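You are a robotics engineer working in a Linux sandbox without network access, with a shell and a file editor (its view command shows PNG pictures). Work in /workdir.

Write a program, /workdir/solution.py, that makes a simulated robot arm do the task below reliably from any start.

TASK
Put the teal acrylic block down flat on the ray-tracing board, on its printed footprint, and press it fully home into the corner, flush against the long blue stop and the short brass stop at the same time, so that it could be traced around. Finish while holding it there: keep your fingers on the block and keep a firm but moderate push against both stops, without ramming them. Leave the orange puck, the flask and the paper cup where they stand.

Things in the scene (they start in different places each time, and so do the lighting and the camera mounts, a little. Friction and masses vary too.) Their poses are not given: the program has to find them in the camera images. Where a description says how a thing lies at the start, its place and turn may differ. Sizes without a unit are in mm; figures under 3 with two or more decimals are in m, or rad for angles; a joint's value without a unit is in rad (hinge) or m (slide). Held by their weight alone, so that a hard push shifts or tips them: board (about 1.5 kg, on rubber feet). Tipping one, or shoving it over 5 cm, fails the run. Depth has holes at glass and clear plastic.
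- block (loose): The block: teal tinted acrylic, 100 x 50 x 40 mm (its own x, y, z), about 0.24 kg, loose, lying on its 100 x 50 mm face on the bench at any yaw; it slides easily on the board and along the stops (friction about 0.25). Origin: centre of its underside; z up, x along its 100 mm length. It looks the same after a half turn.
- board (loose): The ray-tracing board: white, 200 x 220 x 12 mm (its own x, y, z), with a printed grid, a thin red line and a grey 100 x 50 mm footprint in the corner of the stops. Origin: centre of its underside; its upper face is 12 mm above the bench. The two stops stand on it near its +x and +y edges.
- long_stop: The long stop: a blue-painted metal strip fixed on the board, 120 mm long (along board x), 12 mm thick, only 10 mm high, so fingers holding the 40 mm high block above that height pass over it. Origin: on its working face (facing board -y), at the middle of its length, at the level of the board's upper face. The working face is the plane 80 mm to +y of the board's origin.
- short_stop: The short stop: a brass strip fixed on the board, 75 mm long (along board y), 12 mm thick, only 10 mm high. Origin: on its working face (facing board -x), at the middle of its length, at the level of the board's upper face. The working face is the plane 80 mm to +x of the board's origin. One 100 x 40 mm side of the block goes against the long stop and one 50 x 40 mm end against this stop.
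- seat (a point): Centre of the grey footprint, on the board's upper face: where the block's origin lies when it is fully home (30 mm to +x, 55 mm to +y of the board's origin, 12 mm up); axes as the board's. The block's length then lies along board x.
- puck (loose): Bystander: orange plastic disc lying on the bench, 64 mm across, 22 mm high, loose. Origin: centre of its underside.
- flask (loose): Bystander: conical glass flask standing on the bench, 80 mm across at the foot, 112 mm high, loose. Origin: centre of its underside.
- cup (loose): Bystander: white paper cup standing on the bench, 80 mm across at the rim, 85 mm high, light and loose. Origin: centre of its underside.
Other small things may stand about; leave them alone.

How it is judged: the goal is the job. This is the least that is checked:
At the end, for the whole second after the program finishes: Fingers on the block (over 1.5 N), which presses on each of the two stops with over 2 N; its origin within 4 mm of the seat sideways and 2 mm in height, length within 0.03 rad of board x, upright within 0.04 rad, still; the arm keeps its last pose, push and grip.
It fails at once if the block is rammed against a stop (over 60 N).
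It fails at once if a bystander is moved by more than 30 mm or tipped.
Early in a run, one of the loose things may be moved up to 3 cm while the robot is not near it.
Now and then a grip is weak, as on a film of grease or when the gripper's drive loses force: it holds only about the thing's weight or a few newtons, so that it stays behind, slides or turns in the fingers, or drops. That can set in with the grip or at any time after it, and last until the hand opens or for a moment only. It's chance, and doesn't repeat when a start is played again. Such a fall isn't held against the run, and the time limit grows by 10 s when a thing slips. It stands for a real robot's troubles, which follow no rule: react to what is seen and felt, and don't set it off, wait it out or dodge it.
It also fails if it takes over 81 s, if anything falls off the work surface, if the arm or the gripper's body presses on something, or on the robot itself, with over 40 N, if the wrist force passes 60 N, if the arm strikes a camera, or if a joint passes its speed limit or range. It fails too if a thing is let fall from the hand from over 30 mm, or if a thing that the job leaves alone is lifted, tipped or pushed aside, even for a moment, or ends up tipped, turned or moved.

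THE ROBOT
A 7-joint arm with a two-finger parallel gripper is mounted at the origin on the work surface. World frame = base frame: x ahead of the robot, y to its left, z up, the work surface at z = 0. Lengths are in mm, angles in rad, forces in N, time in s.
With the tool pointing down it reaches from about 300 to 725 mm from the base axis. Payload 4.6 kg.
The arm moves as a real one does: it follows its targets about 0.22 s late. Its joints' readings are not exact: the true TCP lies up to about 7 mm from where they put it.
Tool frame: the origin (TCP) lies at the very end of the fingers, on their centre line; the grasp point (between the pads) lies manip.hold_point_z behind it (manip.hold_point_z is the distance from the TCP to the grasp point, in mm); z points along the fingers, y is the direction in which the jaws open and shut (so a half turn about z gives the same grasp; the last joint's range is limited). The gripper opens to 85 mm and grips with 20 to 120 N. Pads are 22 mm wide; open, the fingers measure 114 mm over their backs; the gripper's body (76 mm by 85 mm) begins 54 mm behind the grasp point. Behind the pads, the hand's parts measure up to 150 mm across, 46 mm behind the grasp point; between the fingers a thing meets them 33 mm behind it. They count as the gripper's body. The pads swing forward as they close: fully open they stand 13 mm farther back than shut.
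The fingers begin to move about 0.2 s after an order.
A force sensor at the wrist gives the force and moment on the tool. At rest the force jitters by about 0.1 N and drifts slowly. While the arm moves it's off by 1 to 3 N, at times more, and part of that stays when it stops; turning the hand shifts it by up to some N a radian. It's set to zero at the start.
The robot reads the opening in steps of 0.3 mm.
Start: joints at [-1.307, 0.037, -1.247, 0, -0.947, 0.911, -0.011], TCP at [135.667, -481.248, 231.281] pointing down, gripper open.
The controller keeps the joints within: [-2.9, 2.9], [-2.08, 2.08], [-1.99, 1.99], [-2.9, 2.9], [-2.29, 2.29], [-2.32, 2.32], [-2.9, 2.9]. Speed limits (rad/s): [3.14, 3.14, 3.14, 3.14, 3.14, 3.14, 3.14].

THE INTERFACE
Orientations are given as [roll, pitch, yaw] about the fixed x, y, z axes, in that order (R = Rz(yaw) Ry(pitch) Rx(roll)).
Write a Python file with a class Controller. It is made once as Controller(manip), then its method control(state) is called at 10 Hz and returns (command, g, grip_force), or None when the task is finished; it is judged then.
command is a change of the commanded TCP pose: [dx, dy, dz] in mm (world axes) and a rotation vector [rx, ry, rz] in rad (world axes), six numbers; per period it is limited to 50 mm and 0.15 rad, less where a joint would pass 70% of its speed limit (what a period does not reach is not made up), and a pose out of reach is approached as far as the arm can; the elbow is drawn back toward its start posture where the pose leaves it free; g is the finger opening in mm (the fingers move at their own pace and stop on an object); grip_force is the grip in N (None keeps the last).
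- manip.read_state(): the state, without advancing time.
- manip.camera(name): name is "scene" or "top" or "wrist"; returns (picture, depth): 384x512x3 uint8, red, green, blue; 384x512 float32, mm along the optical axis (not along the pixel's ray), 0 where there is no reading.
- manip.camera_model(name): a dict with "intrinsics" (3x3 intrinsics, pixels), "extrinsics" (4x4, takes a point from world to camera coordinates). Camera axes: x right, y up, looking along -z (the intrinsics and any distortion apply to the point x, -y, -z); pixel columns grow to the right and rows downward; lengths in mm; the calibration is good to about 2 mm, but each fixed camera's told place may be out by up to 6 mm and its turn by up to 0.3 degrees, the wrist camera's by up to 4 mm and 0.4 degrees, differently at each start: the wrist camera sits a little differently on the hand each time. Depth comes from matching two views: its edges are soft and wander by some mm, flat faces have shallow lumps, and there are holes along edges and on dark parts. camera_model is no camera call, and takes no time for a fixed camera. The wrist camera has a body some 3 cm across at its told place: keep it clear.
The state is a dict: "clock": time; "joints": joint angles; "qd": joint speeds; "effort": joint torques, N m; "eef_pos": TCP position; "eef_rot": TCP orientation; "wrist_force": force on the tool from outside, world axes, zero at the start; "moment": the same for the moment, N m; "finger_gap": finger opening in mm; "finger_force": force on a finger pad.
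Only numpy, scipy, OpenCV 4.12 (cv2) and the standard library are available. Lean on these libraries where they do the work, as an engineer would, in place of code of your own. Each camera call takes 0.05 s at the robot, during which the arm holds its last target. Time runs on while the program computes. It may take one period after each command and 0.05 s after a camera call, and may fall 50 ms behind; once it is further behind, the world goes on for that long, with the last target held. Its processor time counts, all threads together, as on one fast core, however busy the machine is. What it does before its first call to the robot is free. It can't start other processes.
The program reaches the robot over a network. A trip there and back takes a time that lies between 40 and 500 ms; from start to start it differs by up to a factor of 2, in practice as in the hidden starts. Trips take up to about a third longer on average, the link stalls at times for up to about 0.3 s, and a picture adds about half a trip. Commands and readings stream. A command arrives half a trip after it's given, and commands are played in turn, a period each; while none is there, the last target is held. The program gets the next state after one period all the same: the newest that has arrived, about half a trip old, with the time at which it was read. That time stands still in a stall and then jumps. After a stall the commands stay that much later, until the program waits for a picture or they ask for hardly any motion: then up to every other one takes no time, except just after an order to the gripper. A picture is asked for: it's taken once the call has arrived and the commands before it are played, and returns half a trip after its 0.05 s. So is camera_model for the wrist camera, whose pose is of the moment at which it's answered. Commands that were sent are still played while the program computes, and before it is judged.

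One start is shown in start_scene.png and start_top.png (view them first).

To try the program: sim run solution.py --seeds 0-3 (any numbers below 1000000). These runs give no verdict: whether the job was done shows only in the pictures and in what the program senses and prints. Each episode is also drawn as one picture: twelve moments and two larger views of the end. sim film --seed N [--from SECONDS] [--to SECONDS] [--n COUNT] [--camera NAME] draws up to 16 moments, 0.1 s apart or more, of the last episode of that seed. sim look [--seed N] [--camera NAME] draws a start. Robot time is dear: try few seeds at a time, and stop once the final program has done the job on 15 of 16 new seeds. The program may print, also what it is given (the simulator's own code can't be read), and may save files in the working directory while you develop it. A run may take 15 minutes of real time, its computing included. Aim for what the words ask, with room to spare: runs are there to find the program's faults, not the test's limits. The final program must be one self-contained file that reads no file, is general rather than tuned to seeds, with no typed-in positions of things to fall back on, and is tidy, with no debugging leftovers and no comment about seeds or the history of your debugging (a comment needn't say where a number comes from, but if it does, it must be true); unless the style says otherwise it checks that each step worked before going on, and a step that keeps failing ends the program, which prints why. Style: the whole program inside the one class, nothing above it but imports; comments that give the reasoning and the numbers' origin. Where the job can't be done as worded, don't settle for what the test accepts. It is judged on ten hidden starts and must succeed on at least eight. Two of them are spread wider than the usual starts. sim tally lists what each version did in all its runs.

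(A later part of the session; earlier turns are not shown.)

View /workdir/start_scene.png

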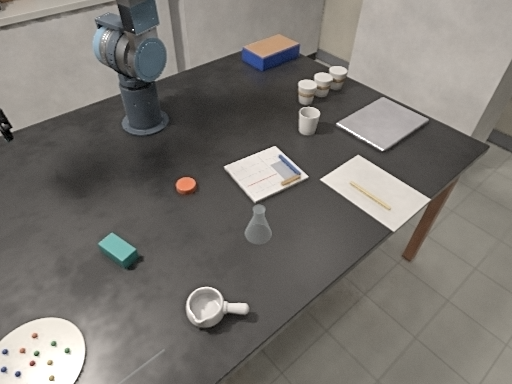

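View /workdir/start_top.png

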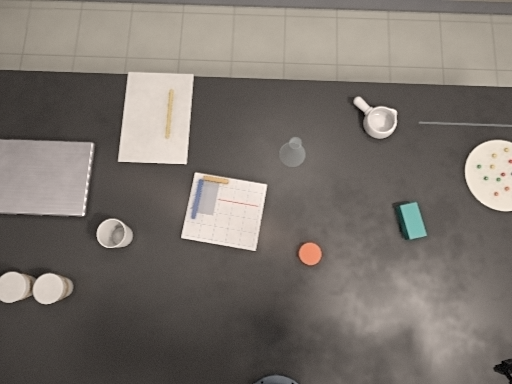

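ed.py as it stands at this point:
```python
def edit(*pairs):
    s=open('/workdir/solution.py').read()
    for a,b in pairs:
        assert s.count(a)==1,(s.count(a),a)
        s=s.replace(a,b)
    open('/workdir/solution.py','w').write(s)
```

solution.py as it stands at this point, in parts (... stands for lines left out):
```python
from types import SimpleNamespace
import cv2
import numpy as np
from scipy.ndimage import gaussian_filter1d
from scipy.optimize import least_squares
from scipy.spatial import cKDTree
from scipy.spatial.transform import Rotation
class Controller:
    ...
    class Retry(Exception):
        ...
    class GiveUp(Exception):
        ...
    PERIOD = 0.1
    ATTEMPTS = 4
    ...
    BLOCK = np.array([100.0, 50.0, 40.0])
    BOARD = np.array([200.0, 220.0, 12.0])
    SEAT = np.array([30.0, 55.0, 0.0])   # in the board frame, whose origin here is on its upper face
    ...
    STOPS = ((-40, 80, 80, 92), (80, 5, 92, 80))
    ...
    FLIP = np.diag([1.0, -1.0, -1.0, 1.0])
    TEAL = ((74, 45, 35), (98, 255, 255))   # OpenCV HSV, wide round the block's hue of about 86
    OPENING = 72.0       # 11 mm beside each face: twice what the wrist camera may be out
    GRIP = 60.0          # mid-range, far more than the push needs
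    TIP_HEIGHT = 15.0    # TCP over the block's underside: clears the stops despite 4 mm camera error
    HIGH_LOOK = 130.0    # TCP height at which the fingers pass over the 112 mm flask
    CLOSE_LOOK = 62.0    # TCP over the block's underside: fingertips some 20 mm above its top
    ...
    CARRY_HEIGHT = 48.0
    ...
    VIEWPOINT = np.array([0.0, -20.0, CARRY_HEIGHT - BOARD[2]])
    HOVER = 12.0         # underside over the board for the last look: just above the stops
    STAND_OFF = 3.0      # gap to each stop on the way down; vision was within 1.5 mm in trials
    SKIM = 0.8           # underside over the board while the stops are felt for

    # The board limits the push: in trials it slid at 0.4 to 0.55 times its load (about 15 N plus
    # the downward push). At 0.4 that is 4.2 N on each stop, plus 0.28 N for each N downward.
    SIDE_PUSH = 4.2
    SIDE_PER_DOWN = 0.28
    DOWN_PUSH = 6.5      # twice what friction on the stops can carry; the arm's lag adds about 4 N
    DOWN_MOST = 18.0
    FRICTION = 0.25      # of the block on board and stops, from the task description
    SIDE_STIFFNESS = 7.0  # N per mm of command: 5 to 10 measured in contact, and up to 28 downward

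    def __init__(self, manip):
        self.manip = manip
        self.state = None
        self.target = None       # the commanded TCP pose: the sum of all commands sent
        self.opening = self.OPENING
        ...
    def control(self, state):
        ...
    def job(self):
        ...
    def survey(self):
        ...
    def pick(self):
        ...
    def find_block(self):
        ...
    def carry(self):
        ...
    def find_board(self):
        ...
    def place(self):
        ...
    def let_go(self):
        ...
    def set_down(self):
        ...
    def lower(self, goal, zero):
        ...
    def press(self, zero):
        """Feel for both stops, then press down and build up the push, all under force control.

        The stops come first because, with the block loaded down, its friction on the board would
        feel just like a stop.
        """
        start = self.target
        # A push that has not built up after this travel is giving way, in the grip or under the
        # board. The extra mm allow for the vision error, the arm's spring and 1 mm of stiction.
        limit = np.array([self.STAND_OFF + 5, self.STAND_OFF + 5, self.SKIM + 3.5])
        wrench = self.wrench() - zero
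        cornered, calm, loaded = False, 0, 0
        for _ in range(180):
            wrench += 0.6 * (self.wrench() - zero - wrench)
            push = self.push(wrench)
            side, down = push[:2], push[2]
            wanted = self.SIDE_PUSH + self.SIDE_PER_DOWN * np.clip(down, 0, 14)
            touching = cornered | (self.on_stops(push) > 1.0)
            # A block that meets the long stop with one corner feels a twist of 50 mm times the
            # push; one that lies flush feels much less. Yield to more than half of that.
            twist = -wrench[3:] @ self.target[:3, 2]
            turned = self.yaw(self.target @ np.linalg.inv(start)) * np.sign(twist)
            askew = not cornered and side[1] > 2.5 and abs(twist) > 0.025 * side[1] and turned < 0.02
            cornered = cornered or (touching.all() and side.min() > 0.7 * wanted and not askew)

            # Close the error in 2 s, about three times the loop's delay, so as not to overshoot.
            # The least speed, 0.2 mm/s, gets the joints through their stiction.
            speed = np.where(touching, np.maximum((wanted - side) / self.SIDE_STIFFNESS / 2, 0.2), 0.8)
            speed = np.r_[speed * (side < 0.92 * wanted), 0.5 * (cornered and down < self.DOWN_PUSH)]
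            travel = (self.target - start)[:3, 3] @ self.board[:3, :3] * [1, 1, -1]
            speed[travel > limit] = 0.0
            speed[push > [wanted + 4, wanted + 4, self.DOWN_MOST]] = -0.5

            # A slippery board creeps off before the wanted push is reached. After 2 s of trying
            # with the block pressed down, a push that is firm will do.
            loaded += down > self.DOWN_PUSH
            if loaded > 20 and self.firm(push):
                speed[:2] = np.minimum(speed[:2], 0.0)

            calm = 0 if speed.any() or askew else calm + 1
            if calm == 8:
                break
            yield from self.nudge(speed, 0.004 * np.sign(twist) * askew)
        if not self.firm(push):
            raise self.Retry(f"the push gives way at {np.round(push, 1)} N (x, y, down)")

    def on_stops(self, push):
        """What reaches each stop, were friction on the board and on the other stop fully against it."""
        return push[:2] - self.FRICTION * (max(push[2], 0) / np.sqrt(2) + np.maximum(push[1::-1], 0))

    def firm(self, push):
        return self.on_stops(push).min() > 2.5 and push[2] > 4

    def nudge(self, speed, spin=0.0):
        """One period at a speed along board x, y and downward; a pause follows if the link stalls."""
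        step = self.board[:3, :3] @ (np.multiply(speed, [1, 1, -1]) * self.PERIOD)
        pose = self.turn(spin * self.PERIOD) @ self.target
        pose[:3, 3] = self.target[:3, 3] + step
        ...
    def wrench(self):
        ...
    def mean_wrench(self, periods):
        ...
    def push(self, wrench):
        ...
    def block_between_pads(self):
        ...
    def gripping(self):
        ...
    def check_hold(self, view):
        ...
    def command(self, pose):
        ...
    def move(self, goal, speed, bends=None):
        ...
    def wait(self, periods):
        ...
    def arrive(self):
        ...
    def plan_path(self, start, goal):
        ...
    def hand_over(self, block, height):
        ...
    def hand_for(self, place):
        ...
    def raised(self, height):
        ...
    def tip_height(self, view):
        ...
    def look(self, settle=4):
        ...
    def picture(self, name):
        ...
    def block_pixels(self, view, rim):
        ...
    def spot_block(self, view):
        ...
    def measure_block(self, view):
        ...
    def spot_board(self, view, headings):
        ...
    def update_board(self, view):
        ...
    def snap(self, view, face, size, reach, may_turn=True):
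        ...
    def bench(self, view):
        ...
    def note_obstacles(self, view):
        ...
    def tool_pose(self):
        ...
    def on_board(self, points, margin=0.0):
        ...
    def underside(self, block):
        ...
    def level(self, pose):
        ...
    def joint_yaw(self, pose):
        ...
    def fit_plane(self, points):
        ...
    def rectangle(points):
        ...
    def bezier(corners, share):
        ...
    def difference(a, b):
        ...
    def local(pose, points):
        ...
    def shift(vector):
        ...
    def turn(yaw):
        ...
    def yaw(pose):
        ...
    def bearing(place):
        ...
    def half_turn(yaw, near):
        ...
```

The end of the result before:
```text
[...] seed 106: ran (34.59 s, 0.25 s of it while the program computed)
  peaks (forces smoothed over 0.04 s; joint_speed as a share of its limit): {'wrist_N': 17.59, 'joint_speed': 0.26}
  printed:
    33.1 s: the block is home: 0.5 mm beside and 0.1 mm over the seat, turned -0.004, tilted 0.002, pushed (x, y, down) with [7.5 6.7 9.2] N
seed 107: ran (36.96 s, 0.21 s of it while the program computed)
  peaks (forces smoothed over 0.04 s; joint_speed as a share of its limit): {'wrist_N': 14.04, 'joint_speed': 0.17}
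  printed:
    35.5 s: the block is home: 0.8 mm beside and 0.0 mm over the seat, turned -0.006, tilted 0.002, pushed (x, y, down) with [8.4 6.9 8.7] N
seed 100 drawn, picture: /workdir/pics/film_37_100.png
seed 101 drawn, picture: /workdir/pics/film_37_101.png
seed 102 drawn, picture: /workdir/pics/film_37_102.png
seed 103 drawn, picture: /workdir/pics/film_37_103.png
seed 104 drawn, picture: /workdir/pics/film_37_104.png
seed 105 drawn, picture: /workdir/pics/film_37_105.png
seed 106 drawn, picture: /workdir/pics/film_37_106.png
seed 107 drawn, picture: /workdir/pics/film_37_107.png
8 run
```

```bash
cd /workdir; sim film --seed 101 --from 18 --to 40 --n 8 --camera wrist; sim film --seed 102 --from 19 --to 41 --n 8 --camera wrist; python3 -c "
import cv2,glob,os,numpy as np
f=sorted(glob.glob('pics/part_*_10[12].png'));print(f)
cv2.imwrite('m.png',cv2.resize(np.vstack([cv2.imread(x) for x in f]),None,fx=1.5,fy=1.5,interpolation=cv2.INTER_CUBIC))"
```

View /workdir/m.png

```text
picture: /workdir/pics/part_3_101.png
picture: /workdir/pics/part_4_102.png
['pics/part_3_101.png', 'pics/part_4_102.png']
```

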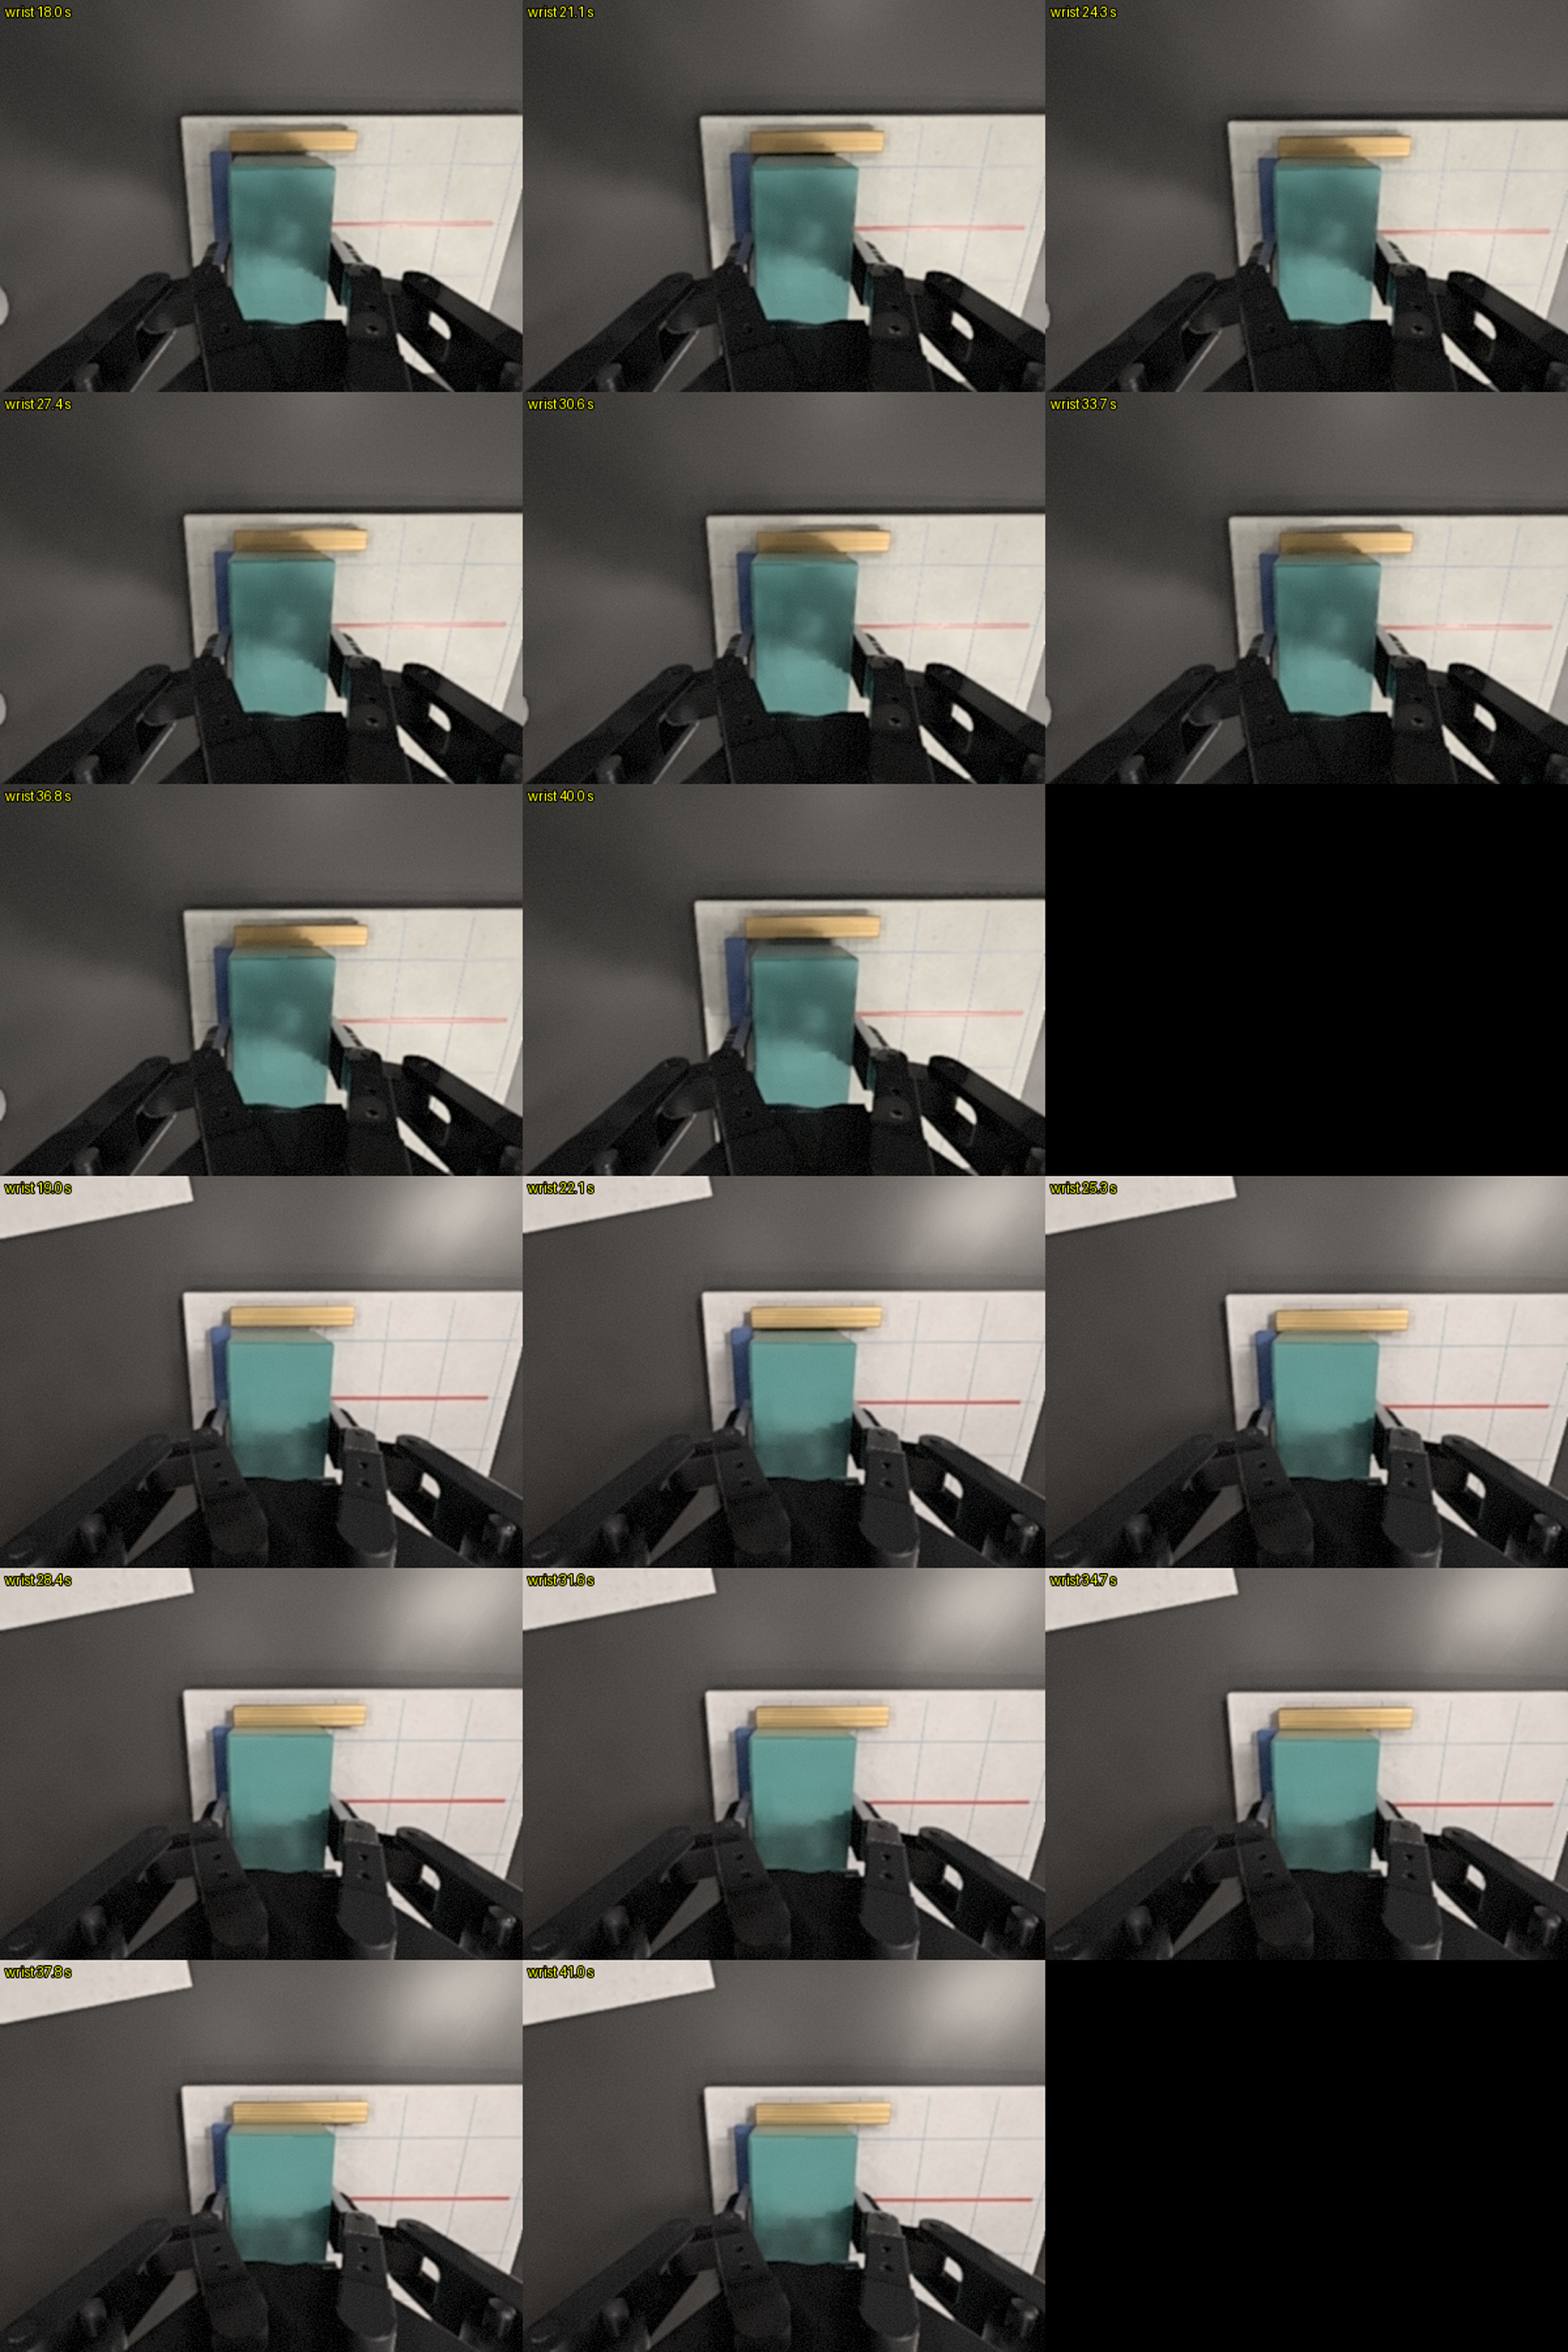

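```bash
cd /workdir; sim run solution.py --seeds 108-115
```

```text
seed 108: ran (34.03 s, 0.26 s of it while the program computed)
  peaks (forces smoothed over 0.04 s; joint_speed as a share of its limit): {'wrist_N': 14.83, 'joint_speed': 0.26}
  printed:
    32.5 s: the block is home: 0.2 mm beside and 0.1 mm over the seat, turned 0.004, tilted 0.001, pushed (x, y, down) with [ 8.2  7.4 11.5] N
seed 109: ran (39.13 s, 0.25 s of it while the program computed)
  peaks (forces smoothed over 0.04 s; joint_speed as a share of its limit): {'wrist_N': 18.32, 'joint_speed': 0.45}
  printed:
    37.5 s: the block is home: 0.6 mm beside and -0.0 mm over the seat, turned 0.007, tilted 0.000, pushed (x, y, down) with [9.1 6.7 9.5] N
seed 110: ran (34.14 s, 0.24 s of it while the program computed)
  peaks (forces smoothed over 0.04 s; joint_speed as a share of its limit): {'wrist_N': 17.29, 'joint_speed': 0.25}
  printed:
    32.7 s: the block is home: 0.6 mm beside and -0.1 mm over the seat, turned 0.003, tilted 0.001, pushed (x, y, down) with [9.  6.6 9.8] N
seed 111: ran (36.83 s, 0.17 s of it while the program computed)
  peaks (forces smoothed over 0.04 s; joint_speed as a share of its limit): {'wrist_N': 16.67, 'joint_speed': 0.22}
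  printed:
    35.3 s: the block is home: 0.7 mm beside and -0.0 mm over the seat, turned 0.003, tilted 0.005, pushed (x, y, down) with [9.  6.8 9.7] N
seed 112: ran (42.44 s, 0.25 s of it while the program computed)
  peaks (forces smoothed over 0.04 s; joint_speed as a share of its limit): {'wrist_N': 17.3, 'joint_speed': 0.35}
  printed:
    11.8 s: the block has slid 3.8 mm and turned 0.02 in the hand
    40.9 s: the block is home: 0.6 mm beside and -0.1 mm over the seat, turned -0.002, tilted 0.003, pushed (x, y, down) with [ 7.2  7.1 11.8] N
seed 113: ran (62.32 s, 0.33 s of it while the program computed)
  peaks (forces smoothed over 0.04 s; joint_speed as a share of its limit): {'wrist_N': 17.41, 'joint_speed': 0.2}
  printed:
    34.0 s: the push gives way at [9.7 6.4 9.6] N (x, y, down)
    60.8 s: the block is home: 0.4 mm beside and 0.1 mm over the seat, turned 0.005, tilted 0.002, pushed (x, y, down) with [10.4  7.  10.9] N
seed 114: ran (36.05 s, 0.23 s of it while the program computed)
  peaks (forces smoothed over 0.04 s; joint_speed as a share of its limit): {'wrist_N': 16.48, 'joint_speed': 0.21}
  printed:
    34.5 s: the block is home: 0.6 mm beside and -0.0 mm over the seat, turned -0.003, tilted 0.001, pushed (x, y, down) with [8.2 6.7 9.2] N
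seed 115: ran (36.48 s, 0.24 s of it while the program computed)
  peaks (forces smoothed over 0.04 s; joint_speed as a share of its limit): {'wrist_N': 17.35, 'joint_speed': 0.25}
  printed:
    35.0 s: the block is home: 0.4 mm beside and 0.1 mm over the seat, turned 0.003, tilted 0.002, pushed (x, y, down) with [ 8.2  7.1 10. ] N
seed 108 drawn, picture: /workdir/pics/film_45_108.png
seed 109 drawn, picture: /workdir/pics/film_45_109.png
seed 110 drawn, picture: /workdir/pics/film_45_110.png
seed 111 drawn, picture: /workdir/pics/film_45_111.png
seed 112 drawn, picture: /workdir/pics/film_45_112.png
seed 113 drawn, picture: /workdir/pics/film_45_113.png
seed 114 drawn, picture: /workdir/pics/film_45_114.png
seed 115 drawn, picture: /workdir/pics/film_45_115.png
8 run
```

```bash
cd /workdir; python3 - <<'E'
from ed import edit
s=open('solution.py').read()
def seg(a,b): i=s.index(a); return s[i:s.index(b,i)]
edit(('cornered, calm, loaded = False, 0, 0','cornered, calm, loaded, pressing = False, 0, 0, 0'),
('''            speed = np.r_[speed * (side < 0.92 * wanted), 0.5 * (cornered and down < self.DOWN_PUSH)]
''','''            # A slippery board creeps off before the wanted push is reached. After 2 s of trying
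            # with the block pressed down, it is enough that both stops are firmly loaded.
            loaded += down > self.DOWN_PUSH
            short = (side < 0.92 * wanted) & (loaded < 20)
            short |= (loaded > 0) & (self.on_stops(push) < self.STOP_LOAD)
            speed = np.r_[speed * short, 0.5 * (cornered and down < self.DOWN_PUSH)]
'''),
(seg('''            # A slippery board creeps off before the wanted push is reached. After 2 s of trying
            # with the block pressed down, a push''','            yield from self.nudge(speed, 0.004'),'''            # Done after 0.8 s without a correction. Pressing down takes about 5 s if the grip holds.
            calm = 0 if speed.any() or askew else calm + 1
            pressing += cornered
            if calm == 8 or pressing == 75:
                break
'''),
('''    def firm(self, push):
        return self.on_stops(push).min() > 2.5 and''','''    def firm(self, push):
        """Asks a little less than is aimed for, so that the sensor's jitter cannot undo a good push."""
        return self.on_stops(push).min() > 0.75 * self.STOP_LOAD and'''),
('''    DOWN_MOST = 18.0
''','''    DOWN_MOST = 18.0
    STOP_LOAD = 3.2      # aimed for on each stop even after the worst friction; 2 N are required
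'''))
E
sed -n '/def press/,/def nudge/p' solution.py; md5sum solution.py; sim run solution.py --seeds 200-207 | grep -v drawn
```

```text
    def press(self, zero):
        """Feel for both stops, then press down and build up the push, all under force control.

        The stops come first because, with the block loaded down, its friction on the board would
        feel just like a stop.
        """
        start = self.target
        # A push that has not built up after this travel is giving way, in the grip or under the
        # board. The extra mm allow for the vision error, the arm's spring and 1 mm of stiction.
        limit = np.array([self.STAND_OFF + 5, self.STAND_OFF + 5, self.SKIM + 3.5])
        wrench = self.wrench() - zero
        cornered, calm, loaded, pressing = False, 0, 0, 0
        for _ in range(180):
            wrench += 0.6 * (self.wrench() - zero - wrench)
            push = self.push(wrench)
            side, down = push[:2], push[2]
            wanted = self.SIDE_PUSH + self.SIDE_PER_DOWN * np.clip(down, 0, 14)
            touching = cornered | (self.on_stops(push) > 1.0)
            # A block that meets the long stop with one corner feels a twist of 50 mm times the
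            # push; one that lies flush feels much less. Yield to more than half of that.
            twist = -wrench[3:] @ self.target[:3, 2]
            turned = self.yaw(self.target @ np.linalg.inv(start)) * np.sign(twist)
            askew = not cornered and side[1] > 2.5 and abs(twist) > 0.025 * side[1] and turned < 0.02
            cornered = cornered or (touching.all() and side.min() > 0.7 * wanted and not askew)

            # Close the error in 2 s, about three times the loop's delay, so as not to overshoot.
            # The least speed, 0.2 mm/s, gets the joints through their stiction.
            speed = np.where(touching, np.maximum((wanted - side) / self.SIDE_STIFFNESS / 2, 0.2), 0.8)
            # A slippery board creeps off before the wanted push is reached. After 2 s of trying
            # with the block pressed down, it is enough that both stops are firmly loaded.
            loaded += down > self.DOWN_PUSH
            short = (side < 0.92 * wanted) & (loaded < 20)
            short |= (loaded > 0) & (self.on_stops(push) < self.STOP_LOAD)
            speed = np.r_[speed * short, 0.5 * (cornered and down < self.DOWN_PUSH)]
            travel = (self.target - start)[:3, 3] @ self.board[:3, :3] * [1, 1, -1]
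            speed[travel > limit] = 0.0
            speed[push > [wanted + 4, wanted + 4, self.DOWN_MOST]] = -0.5

            # Done after 0.8 s without a correction. Pressing down takes about 5 s if the grip holds.
            calm = 0 if speed.any() or askew else calm + 1
            pressing += cornered
            if calm == 8 or pressing == 75:
                break
            yield from self.nudge(speed, 0.004 * np.sign(twist) * askew)
        if not self.firm(push):
            raise self.Retry(f"the push gives way at {np.round(push, 1)} N (x, y, down)")

    def on_stops(self, push):
        """What reaches each stop, were friction on the board and on the other stop fully against it."""
        return push[:2] - self.FRICTION * (max(push[2], 0) / np.sqrt(2) + np.maximum(push[1::-1], 0))

    def firm(self, push):
        """Asks a little less than is aimed for, so that the sensor's jitter cannot undo a good push."""
        return self.on_stops(push).min() > 0.75 * self.STOP_LOAD and push[2] > 4

    def nudge(self, speed, spin=0.0):
ae19cec69fb7e8e2b92789c99b8cbe26  solution.py
seed 200: ran (33.72 s, 0.2 s of it while the program computed)
  peaks (forces smoothed over 0.04 s; joint_speed as a share of its limit): {'wrist_N': 16.77, 'joint_speed': 0.24}
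  printed:
    32.2 s: the block is home: 0.5 mm beside and -0.1 mm over the seat, turned 0.006, tilted 0.002, pushed (x, y, down) with [ 9.8  9.1 11.7] N
seed 201: ran (36.34 s, 0.22 s of it while the program computed)
  peaks (forces smoothed over 0.04 s; joint_speed as a share of its limit): {'wrist_N': 24.23, 'joint_speed': 0.26}
  printed:
    34.9 s: the block is home: 0.6 mm beside and -0.1 mm over the seat, turned 0.006, tilted 0.001, pushed (x, y, down) with [ 9.3  9.5 15.5] N
seed 202: ran (38.26 s, 0.14 s of it while the program computed)
  peaks (forces smoothed over 0.04 s; joint_speed as a share of its limit): {'wrist_N': 16.8, 'joint_speed': 0.35}
  printed:
    36.6 s: the block is home: 0.5 mm beside and 0.0 mm over the seat, turned 0.003, tilted 0.001, pushed (x, y, down) with [ 9.6  8.9 13.2] N
seed 203: ran (35.35 s, 0.21 s of it while the program computed)
  peaks (forces smoothed over 0.04 s; joint_speed as a share of its limit): {'wrist_N': 17.44, 'joint_speed': 0.24}
  printed:
    33.8 s: the block is home: 0.9 mm beside and -0.2 mm over the seat, turned 0.004, tilted 0.002, pushed (x, y, down) with [ 8.4  7.6 10.2] N
seed 204: ran (41.04 s, 0.15 s of it while the program computed)
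  peaks (forces smoothed over 0.04 s; joint_speed as a share of its limit): {'wrist_N': 20.26, 'joint_speed': 0.3}
  printed:
    8.6 s: the block has slid 5.5 mm and turned 0.00 in the hand
    39.5 s: the block is home: 0.4 mm beside and -0.0 mm over the seat, turned 0.001, tilted 0.001, pushed (x, y, down) with [ 7.8  7.7 11.4] N
seed 205: ran (39.44 s, 0.08 s of it while the program computed)
  peaks (forces smoothed over 0.04 s; joint_speed as a share of its limit): {'wrist_N': 23.62, 'joint_speed': 0.25}
  printed:
    37.9 s: the block is home: 0.5 mm beside and -0.1 mm over the seat, turned 0.004, tilted 0.003, pushed (x, y, down) with [10.3 10.9 19.8] N
seed 206: ran (37.4 s, 0.12 s of it while the program computed)
  peaks (forces smoothed over 0.04 s; joint_speed as a share of its limit): {'wrist_N': 18.52, 'joint_speed': 0.19}
  printed:
    35.9 s: the block is home: 0.9 mm beside and -0.1 mm over the seat, turned -0.008, tilted 0.001, pushed (x, y, down) with [ 8.4  8.6 16.7] N
seed 207: ran (41.97 s, 0.14 s of it while the program computed)
  peaks (forces smoothed over 0.04 s; joint_speed as a share of its limit): {'wrist_N': 18.37, 'joint_speed': 0.24}
  printed:
    9.0 s: the block has slid 11.5 mm and turned 0.00 in the hand
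    40.4 s: the block is home: 0.5 mm beside and -0.1 mm over the seat, turned 0.002, tilted 0.001, pushed (x, y, down) with [ 9.9  9.5 14. ] N
8 run
```

```bash
cd /workdir; sim run solution.py --seeds 208-215 | grep -v drawn; python3 - <<'E'
import cv2,glob,numpy as np
fs=[glob.glob(f'pics/film_*_{s}.png')[0] for s in range(200,216)]
ims=[cv2.imread(f) for f in fs]
w=[cv2.resize(i[750:1000,150:480],(384,291)) for i in ims]
cv2.imwrite('m.png',np.vstack([np.hstack(w[i:i+4]) for i in range(0,16,4)]))
o=[]
for i in ims:
    a,b=i[:225,:300],i[450:675,900:]
    m=np.dstack([cv2.cvtColor(a,6),cv2.cvtColor(a,6),cv2.cvtColor(b,6)])
    o.append(cv2.resize(m[30:200,40:280],None,fx=1.8,fy=1.8,interpolation=cv2.INTER_CUBIC))
cv2.imwrite('m2.png',np.vstack([np.hstack(o[i:i+4]) for i in range(0,16,4)]))
E
```

View /workdir/m.png

View /workdir/m2.png

```text
seed 208: ran (42.15 s, 0.18 s of it while the program computed)
  peaks (forces smoothed over 0.04 s; joint_speed as a share of its limit): {'wrist_N': 17.11, 'joint_speed': 0.2}
  printed:
    40.5 s: the block is home: 0.6 mm beside and -0.0 mm over the seat, turned 0.011, tilted 0.002, pushed (x, y, down) with [ 9.1  8.4 14.6] N
seed 209: ran (36.85 s, 0.14 s of it while the program computed)
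  peaks (forces smoothed over 0.04 s; joint_speed as a share of its limit): {'wrist_N': 23.72, 'joint_speed': 0.29}
  printed:
    35.2 s: the block is home: 0.5 mm beside and -0.0 mm over the seat, turned 0.001, tilted 0.001, pushed (x, y, down) with [10.  10.2 17.3] N
seed 210: ran (35.53 s, 0.17 s of it while the program computed)
  peaks (forces smoothed over 0.04 s; joint_speed as a share of its limit): {'wrist_N': 21.03, 'joint_speed': 0.21}
  printed:
    34.0 s: the block is home: 0.7 mm beside and -0.0 mm over the seat, turned -0.004, tilted 0.001, pushed (x, y, down) with [ 8.2  8.5 16.1] N
seed 211: ran (61.27 s, 0.17 s of it while the program computed)
  peaks (forces smoothed over 0.04 s; joint_speed as a share of its limit): {'wrist_N': 19.92, 'joint_speed': 0.46}
  printed:
    9.3 s: the fingers closed to 50 mm with 27 N
    16.8 s: the block has slid 11.7 mm and turned 0.00 in the hand
    27.2 s: the block has slid 3.8 mm and turned 0.02 in the hand
    59.6 s: the block is home: 0.7 mm beside and -0.1 mm over the seat, turned 0.004, tilted 0.002, pushed (x, y, down) with [10.   8.5 13.1] N
seed 212: ran (63.44 s, 0.23 s of it while the program computed)
  peaks (forces smoothed over 0.04 s; joint_speed as a share of its limit): {'wrist_N': 19.2, 'joint_speed': 0.38}
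  printed:
    35.8 s: the push gives way at [2.1 8.7 6.3] N (x, y, down)
    61.9 s: the block is home: 0.5 mm beside and 0.1 mm over the seat, turned -0.001, tilted 0.002, pushed (x, y, down) with [ 9.5  9.  16.5] N
seed 213: ran (35.25 s, 0.17 s of it while the program computed)
  peaks (forces smoothed over 0.04 s; joint_speed as a share of its limit): {'wrist_N': 17.08, 'joint_speed': 0.28}
  printed:
    33.7 s: the block is home: 0.4 mm beside and -0.1 mm over the seat, turned 0.006, tilted 0.003, pushed (x, y, down) with [ 8.2  8.  11.7] N
seed 214: ran (37.44 s, 0.19 s of it while the program computed)
  peaks (forces smoothed over 0.04 s; joint_speed as a share of its limit): {'wrist_N': 20.16, 'joint_speed': 0.23}
  printed:
    35.9 s: the block is home: 0.9 mm beside and -0.0 mm over the seat, turned 0.006, tilted 0.002, pushed (x, y, down) with [9.9 7.8 9.8] N
seed 215: ran (35.18 s, 0.13 s of it while the program computed)
  peaks (forces smoothed over 0.04 s; joint_speed as a share of its limit): {'wrist_N': 17.36, 'joint_speed': 0.25}
  printed:
    33.5 s: the block is home: 0.4 mm beside and -0.0 mm over the seat, turned -0.001, tilted 0.001, pushed (x, y, down) with [9.1 7.6 9.2] N
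8 run
```

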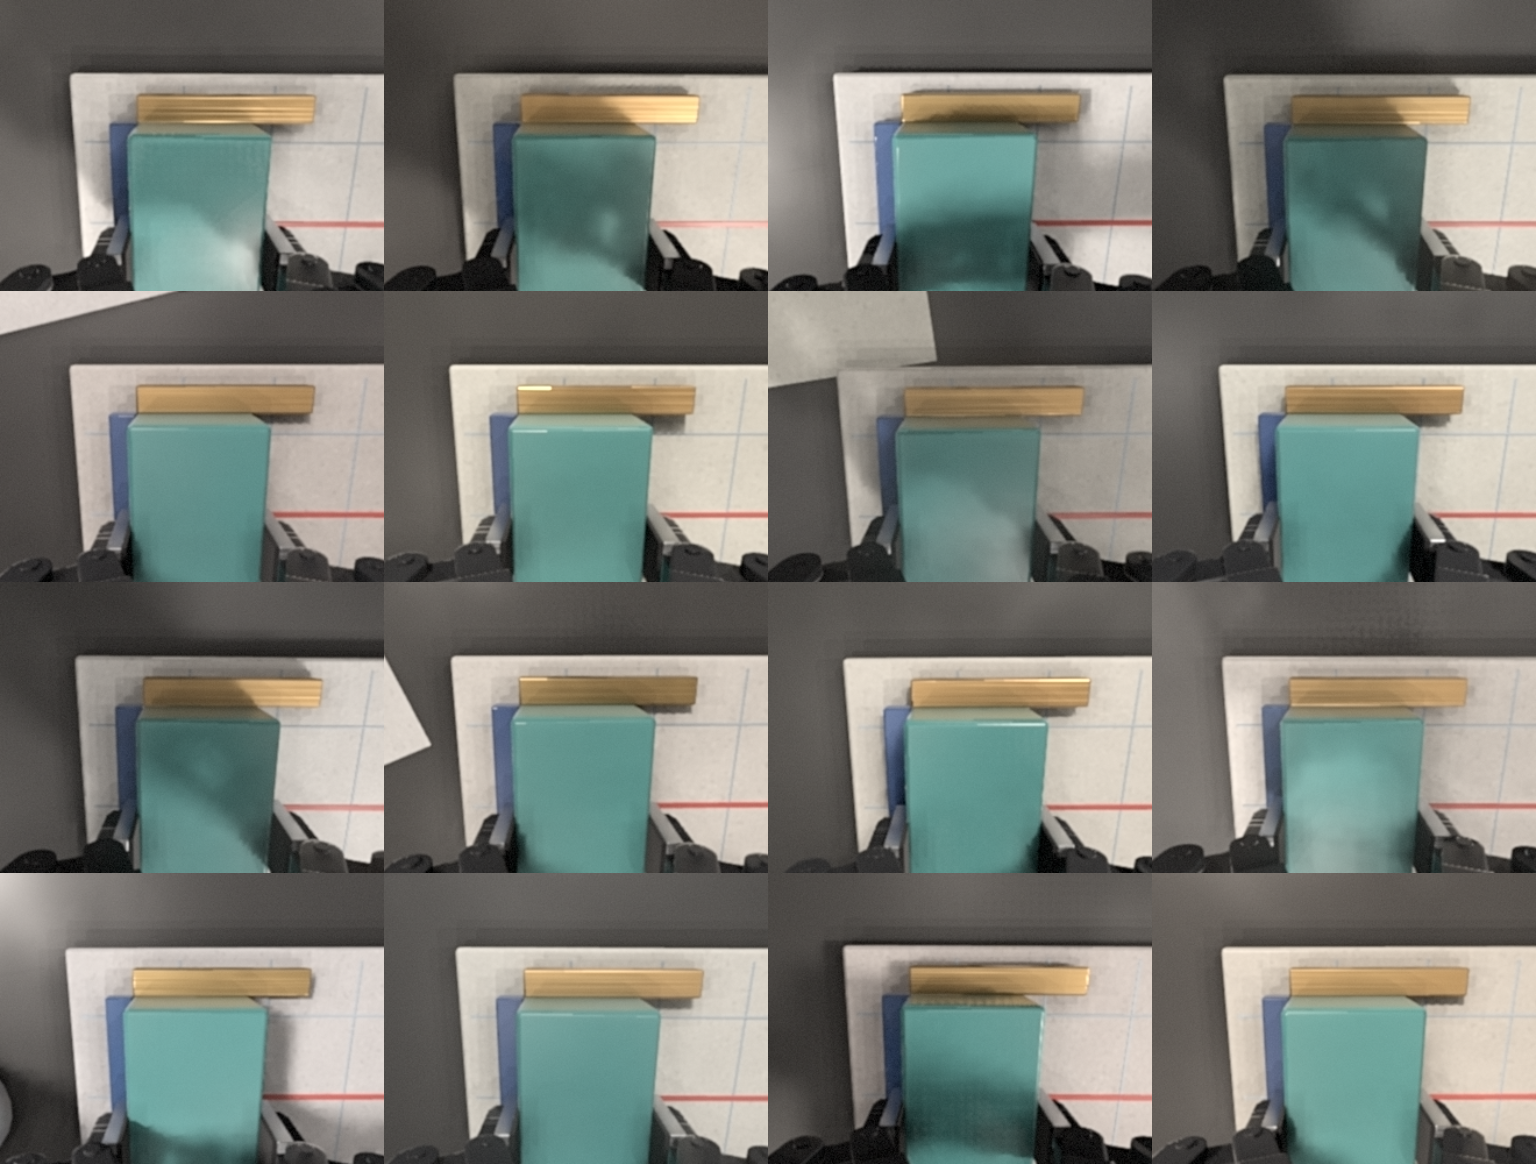

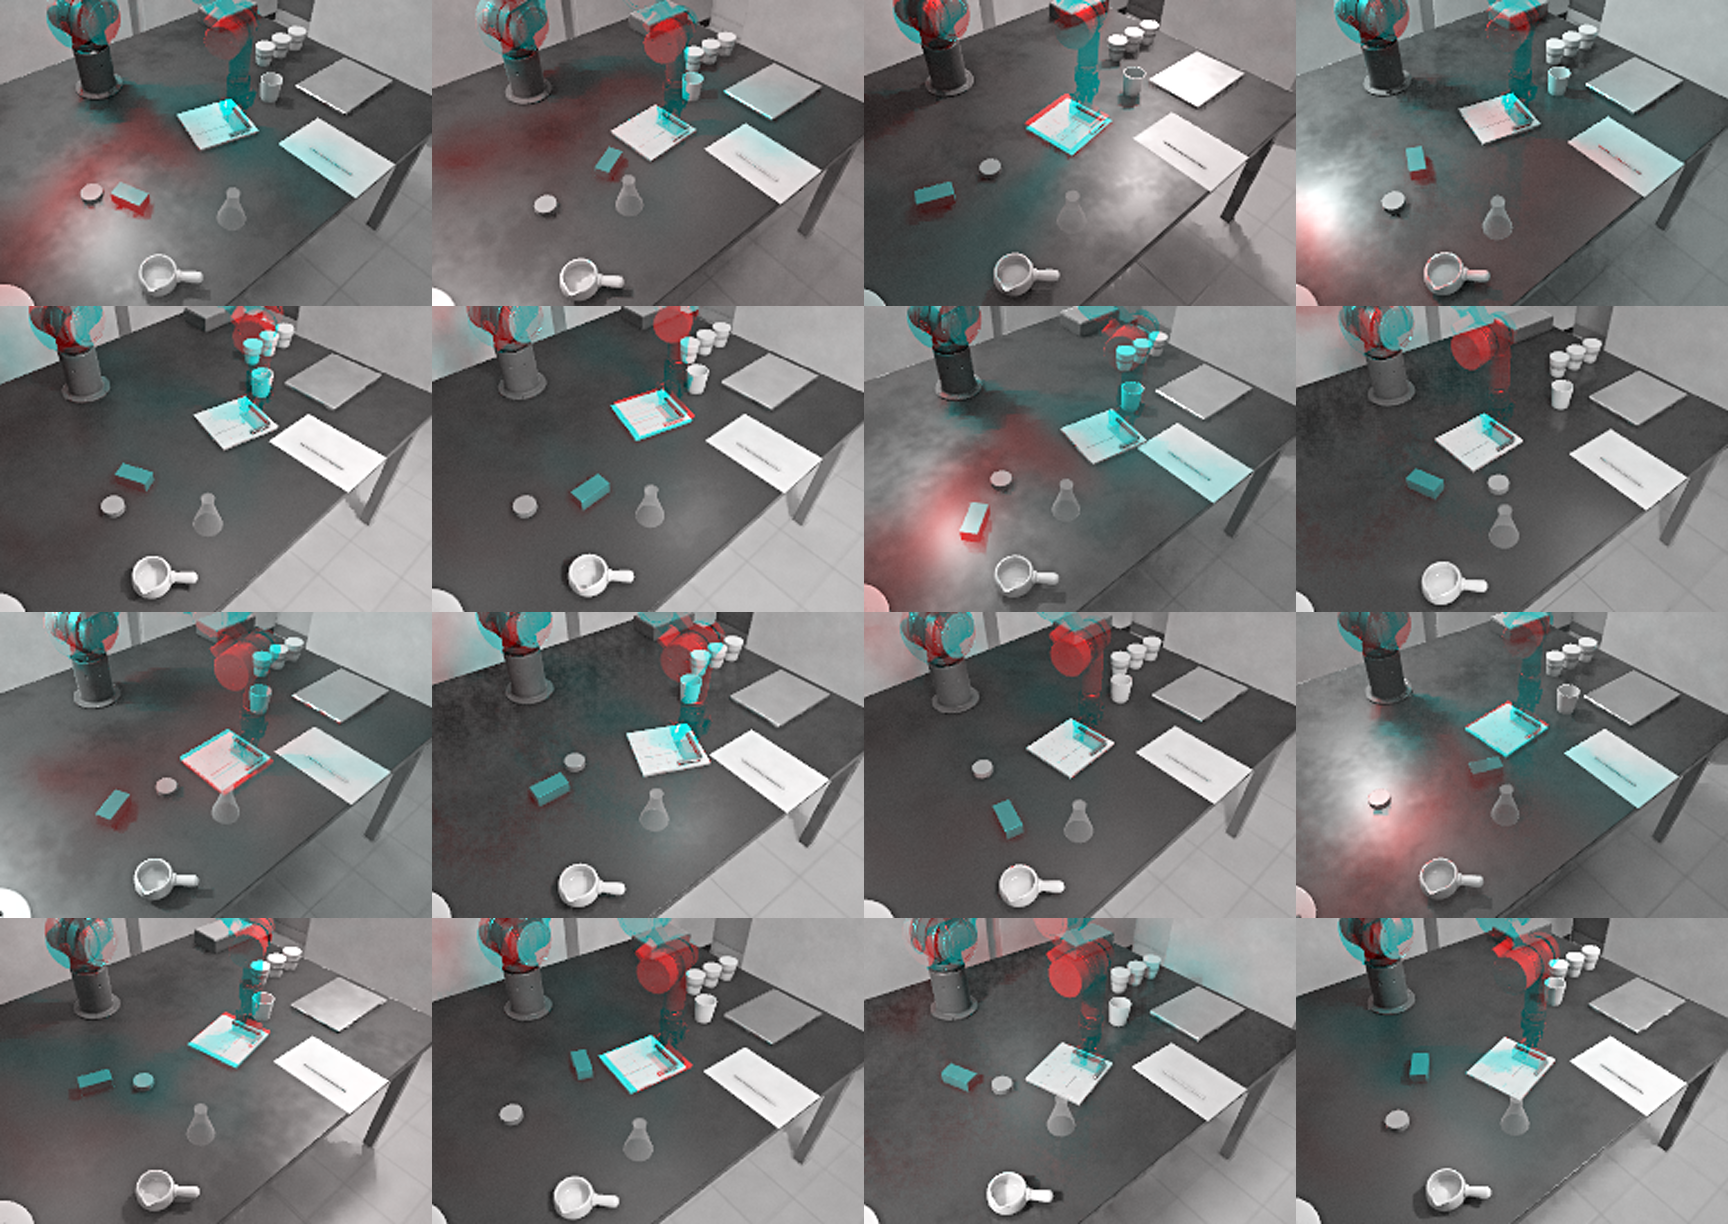

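```bash
cd /workdir; for s in 202 205 208 212 213 204 206 209; do sim film --seed $s --from 9 --to 90 --n 2 --camera top >/dev/null; done; python3 - <<'E'
import cv2,glob,numpy as np
o=[]
for s in (202,205,208,212,213,204,206,209):
    i=cv2.imread(sorted(glob.glob(f'pics/part_*_{s}.png'))[-1]);print(i.shape)
    h=i.shape[0];w=h*4//3
    a,b=i[:,:w],i[:,w:2*w]
    m=np.dstack([cv2.cvtColor(a,6),cv2.cvtColor(a,6),cv2.cvtColor(b,6)])
    f=cv2.imread(glob.glob(f'pics/film_*_{s}.png')[0]);k=1 if s==212 else 3
    a,b=f[:225,300*k:300*k+300],f[450:675,900:]
    m2=np.dstack([cv2.cvtColor(a,6),cv2.cvtColor(a,6),cv2.cvtColor(b,6)])
    o.append(np.vstack([cv2.resize(m[int(h*.3):int(h*.85),int(w*.1):int(w*.65)],(420,315),interpolation=cv2.INTER_CUBIC),cv2.resize(m2[45:150,110:250],(420,315),interpolation=cv2.INTER_CUBIC)]))
cv2.imwrite('m.png',np.vstack([np.hstack(o[:4]),np.hstack(o[4:])]))
E
sim tally; md5sum solution.py
```

View /workdir/m.png

```text
(450, 1200, 3)
(450, 1200, 3)
(450, 1200, 3)
(450, 1200, 3)
(450, 1200, 3)
(450, 1200, 3)
(450, 1200, 3)
(450, 1200, 3)
versions 1-1: 2 runs
version 2, probe2.py: 1 runs, on seeds 2; peak wrist force 0 N, highest fall 0 mm, largest shift of a thing to be left alone 0 mm
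version 3, probe2.py: 1 runs, on seeds 2; peak wrist force 24 N, highest fall 0 mm, largest shift of a thing to be left alone 0 mm
version 4, dev.py: 2 runs, on seeds 1-2; peak wrist force 23 N, highest fall 0 mm, largest shift of a thing to be left alone 0 mm
version 5, dev.py: 4 runs, on seeds 3-6; peak wrist force 65 N, highest fall 14 mm, largest shift of a thing to be left alone 0 mm
version 6, dev.py: 4 runs, on seeds 3-6; peak wrist force 24 N, highest fall 20 mm, largest shift of a thing to be left alone 0 mm
version 7, dev.py: 6 runs, on seeds 6-11; peak wrist force 25 N, highest fall 1 mm, largest shift of a thing to be left alone 0 mm
version 8, dev.py: 6 runs, on seeds 7,9,12-15; peak wrist force 22 N, highest fall 0 mm, largest shift of a thing to be left alone 0 mm
version 9, dev.py: 1 runs, on seeds 16; peak wrist force 20 N, highest fall 18 mm, largest shift of a thing to be left alone 0 mm
version 10, dev.py: 1 runs, on seeds 17; peak wrist force 18 N, highest fall 25 mm, largest shift of a thing to be left alone 0 mm
version 11, dev.py: 1 runs, on seeds 18; peak wrist force 17 N, highest fall 24 mm, largest shift of a thing to be left alone 0 mm
version 12, solution.py: 16 runs, on seeds 100-115; peak wrist force 21 N, highest fall 2 mm, largest shift of a thing to be left alone 0 mm
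version 13, solution.py as it stands: 16 runs, on seeds 200-215; peak wrist force 24 N, highest fall 1 mm, largest shift of a thing to be left alone 0 mm
ae19cec69fb7e8e2b92789c99b8cbe26  solution.py
```

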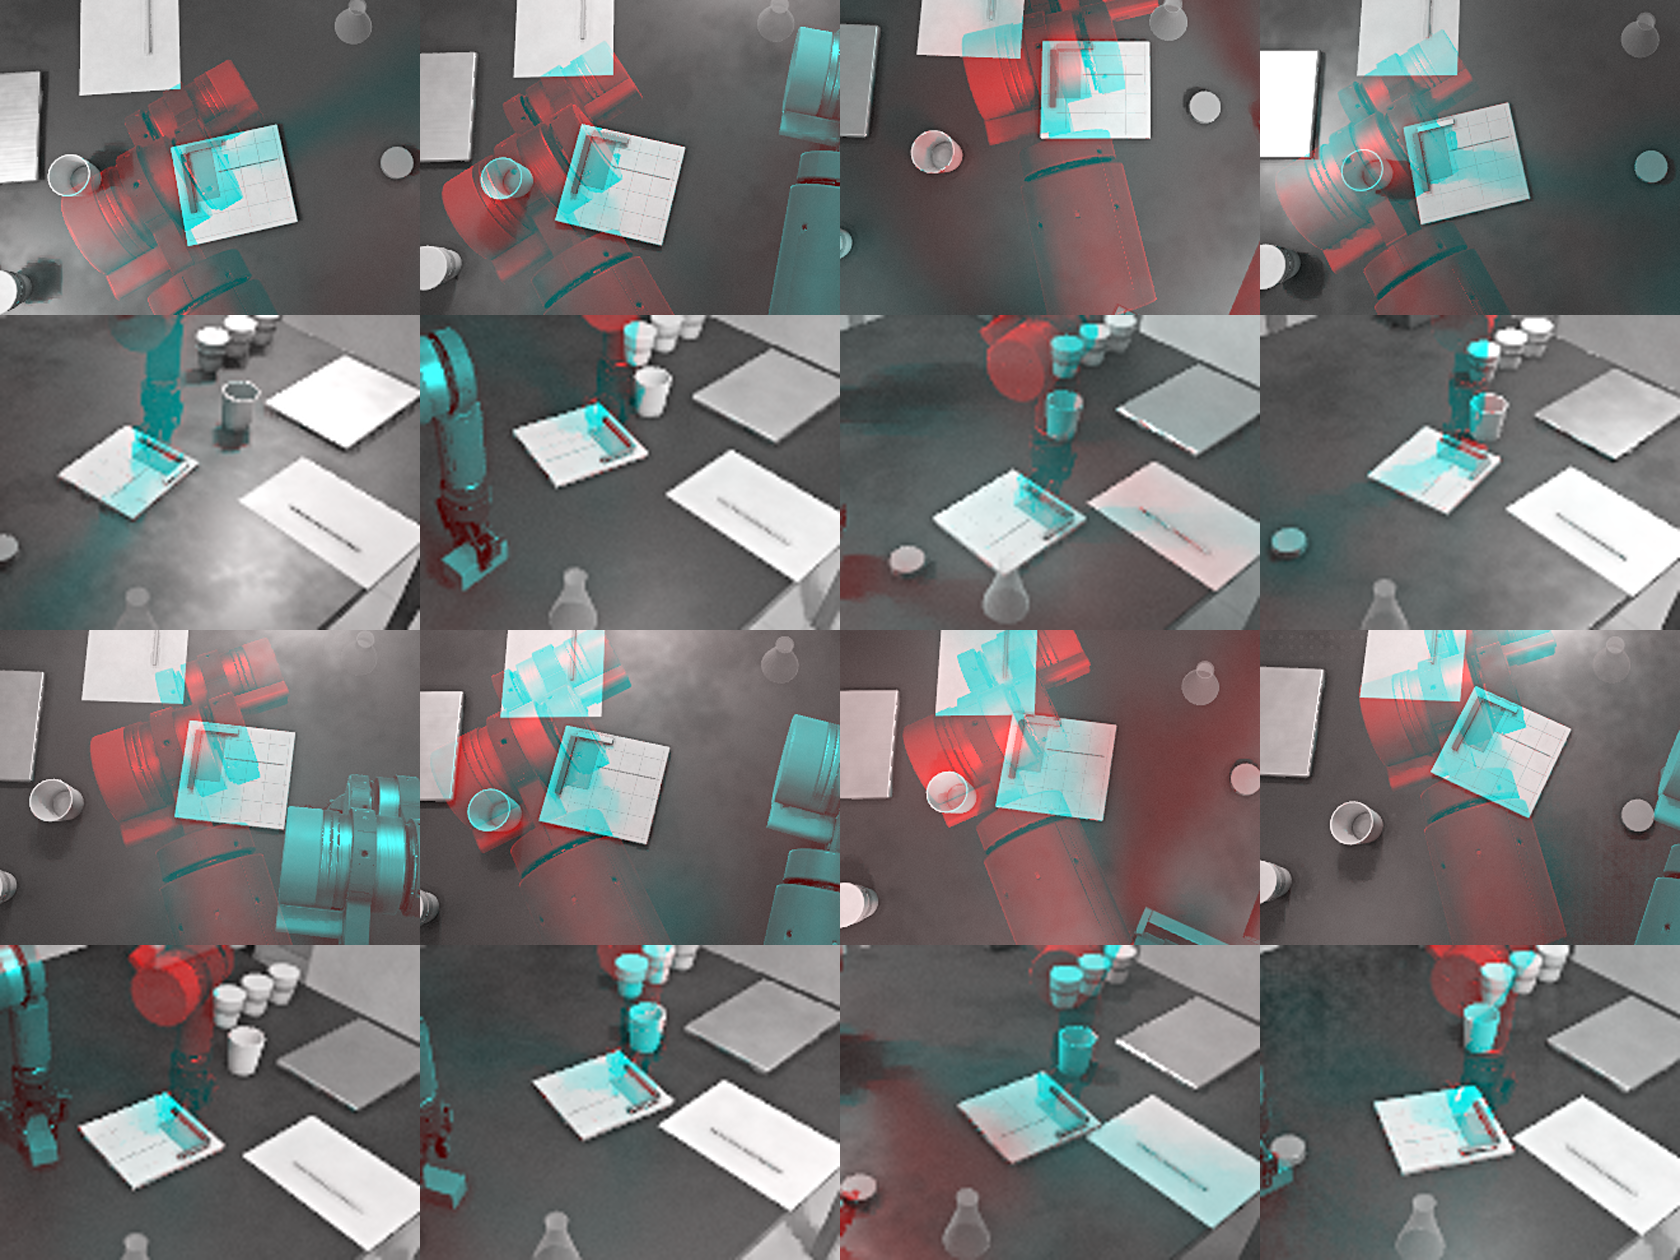

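```bash
cd /workdir; mkdir -p scratch; for f in *.py m.png m2.png d; do [ $f != solution.py ] && mv $f scratch/; done; rm -rf __pycache__; ls; md5sum solution.py
```

```text
pics
scratch
solution.py
start_scene.png
start_top.png
ae19cec69fb7e8e2b92789c99b8cbe26  solution.py
```

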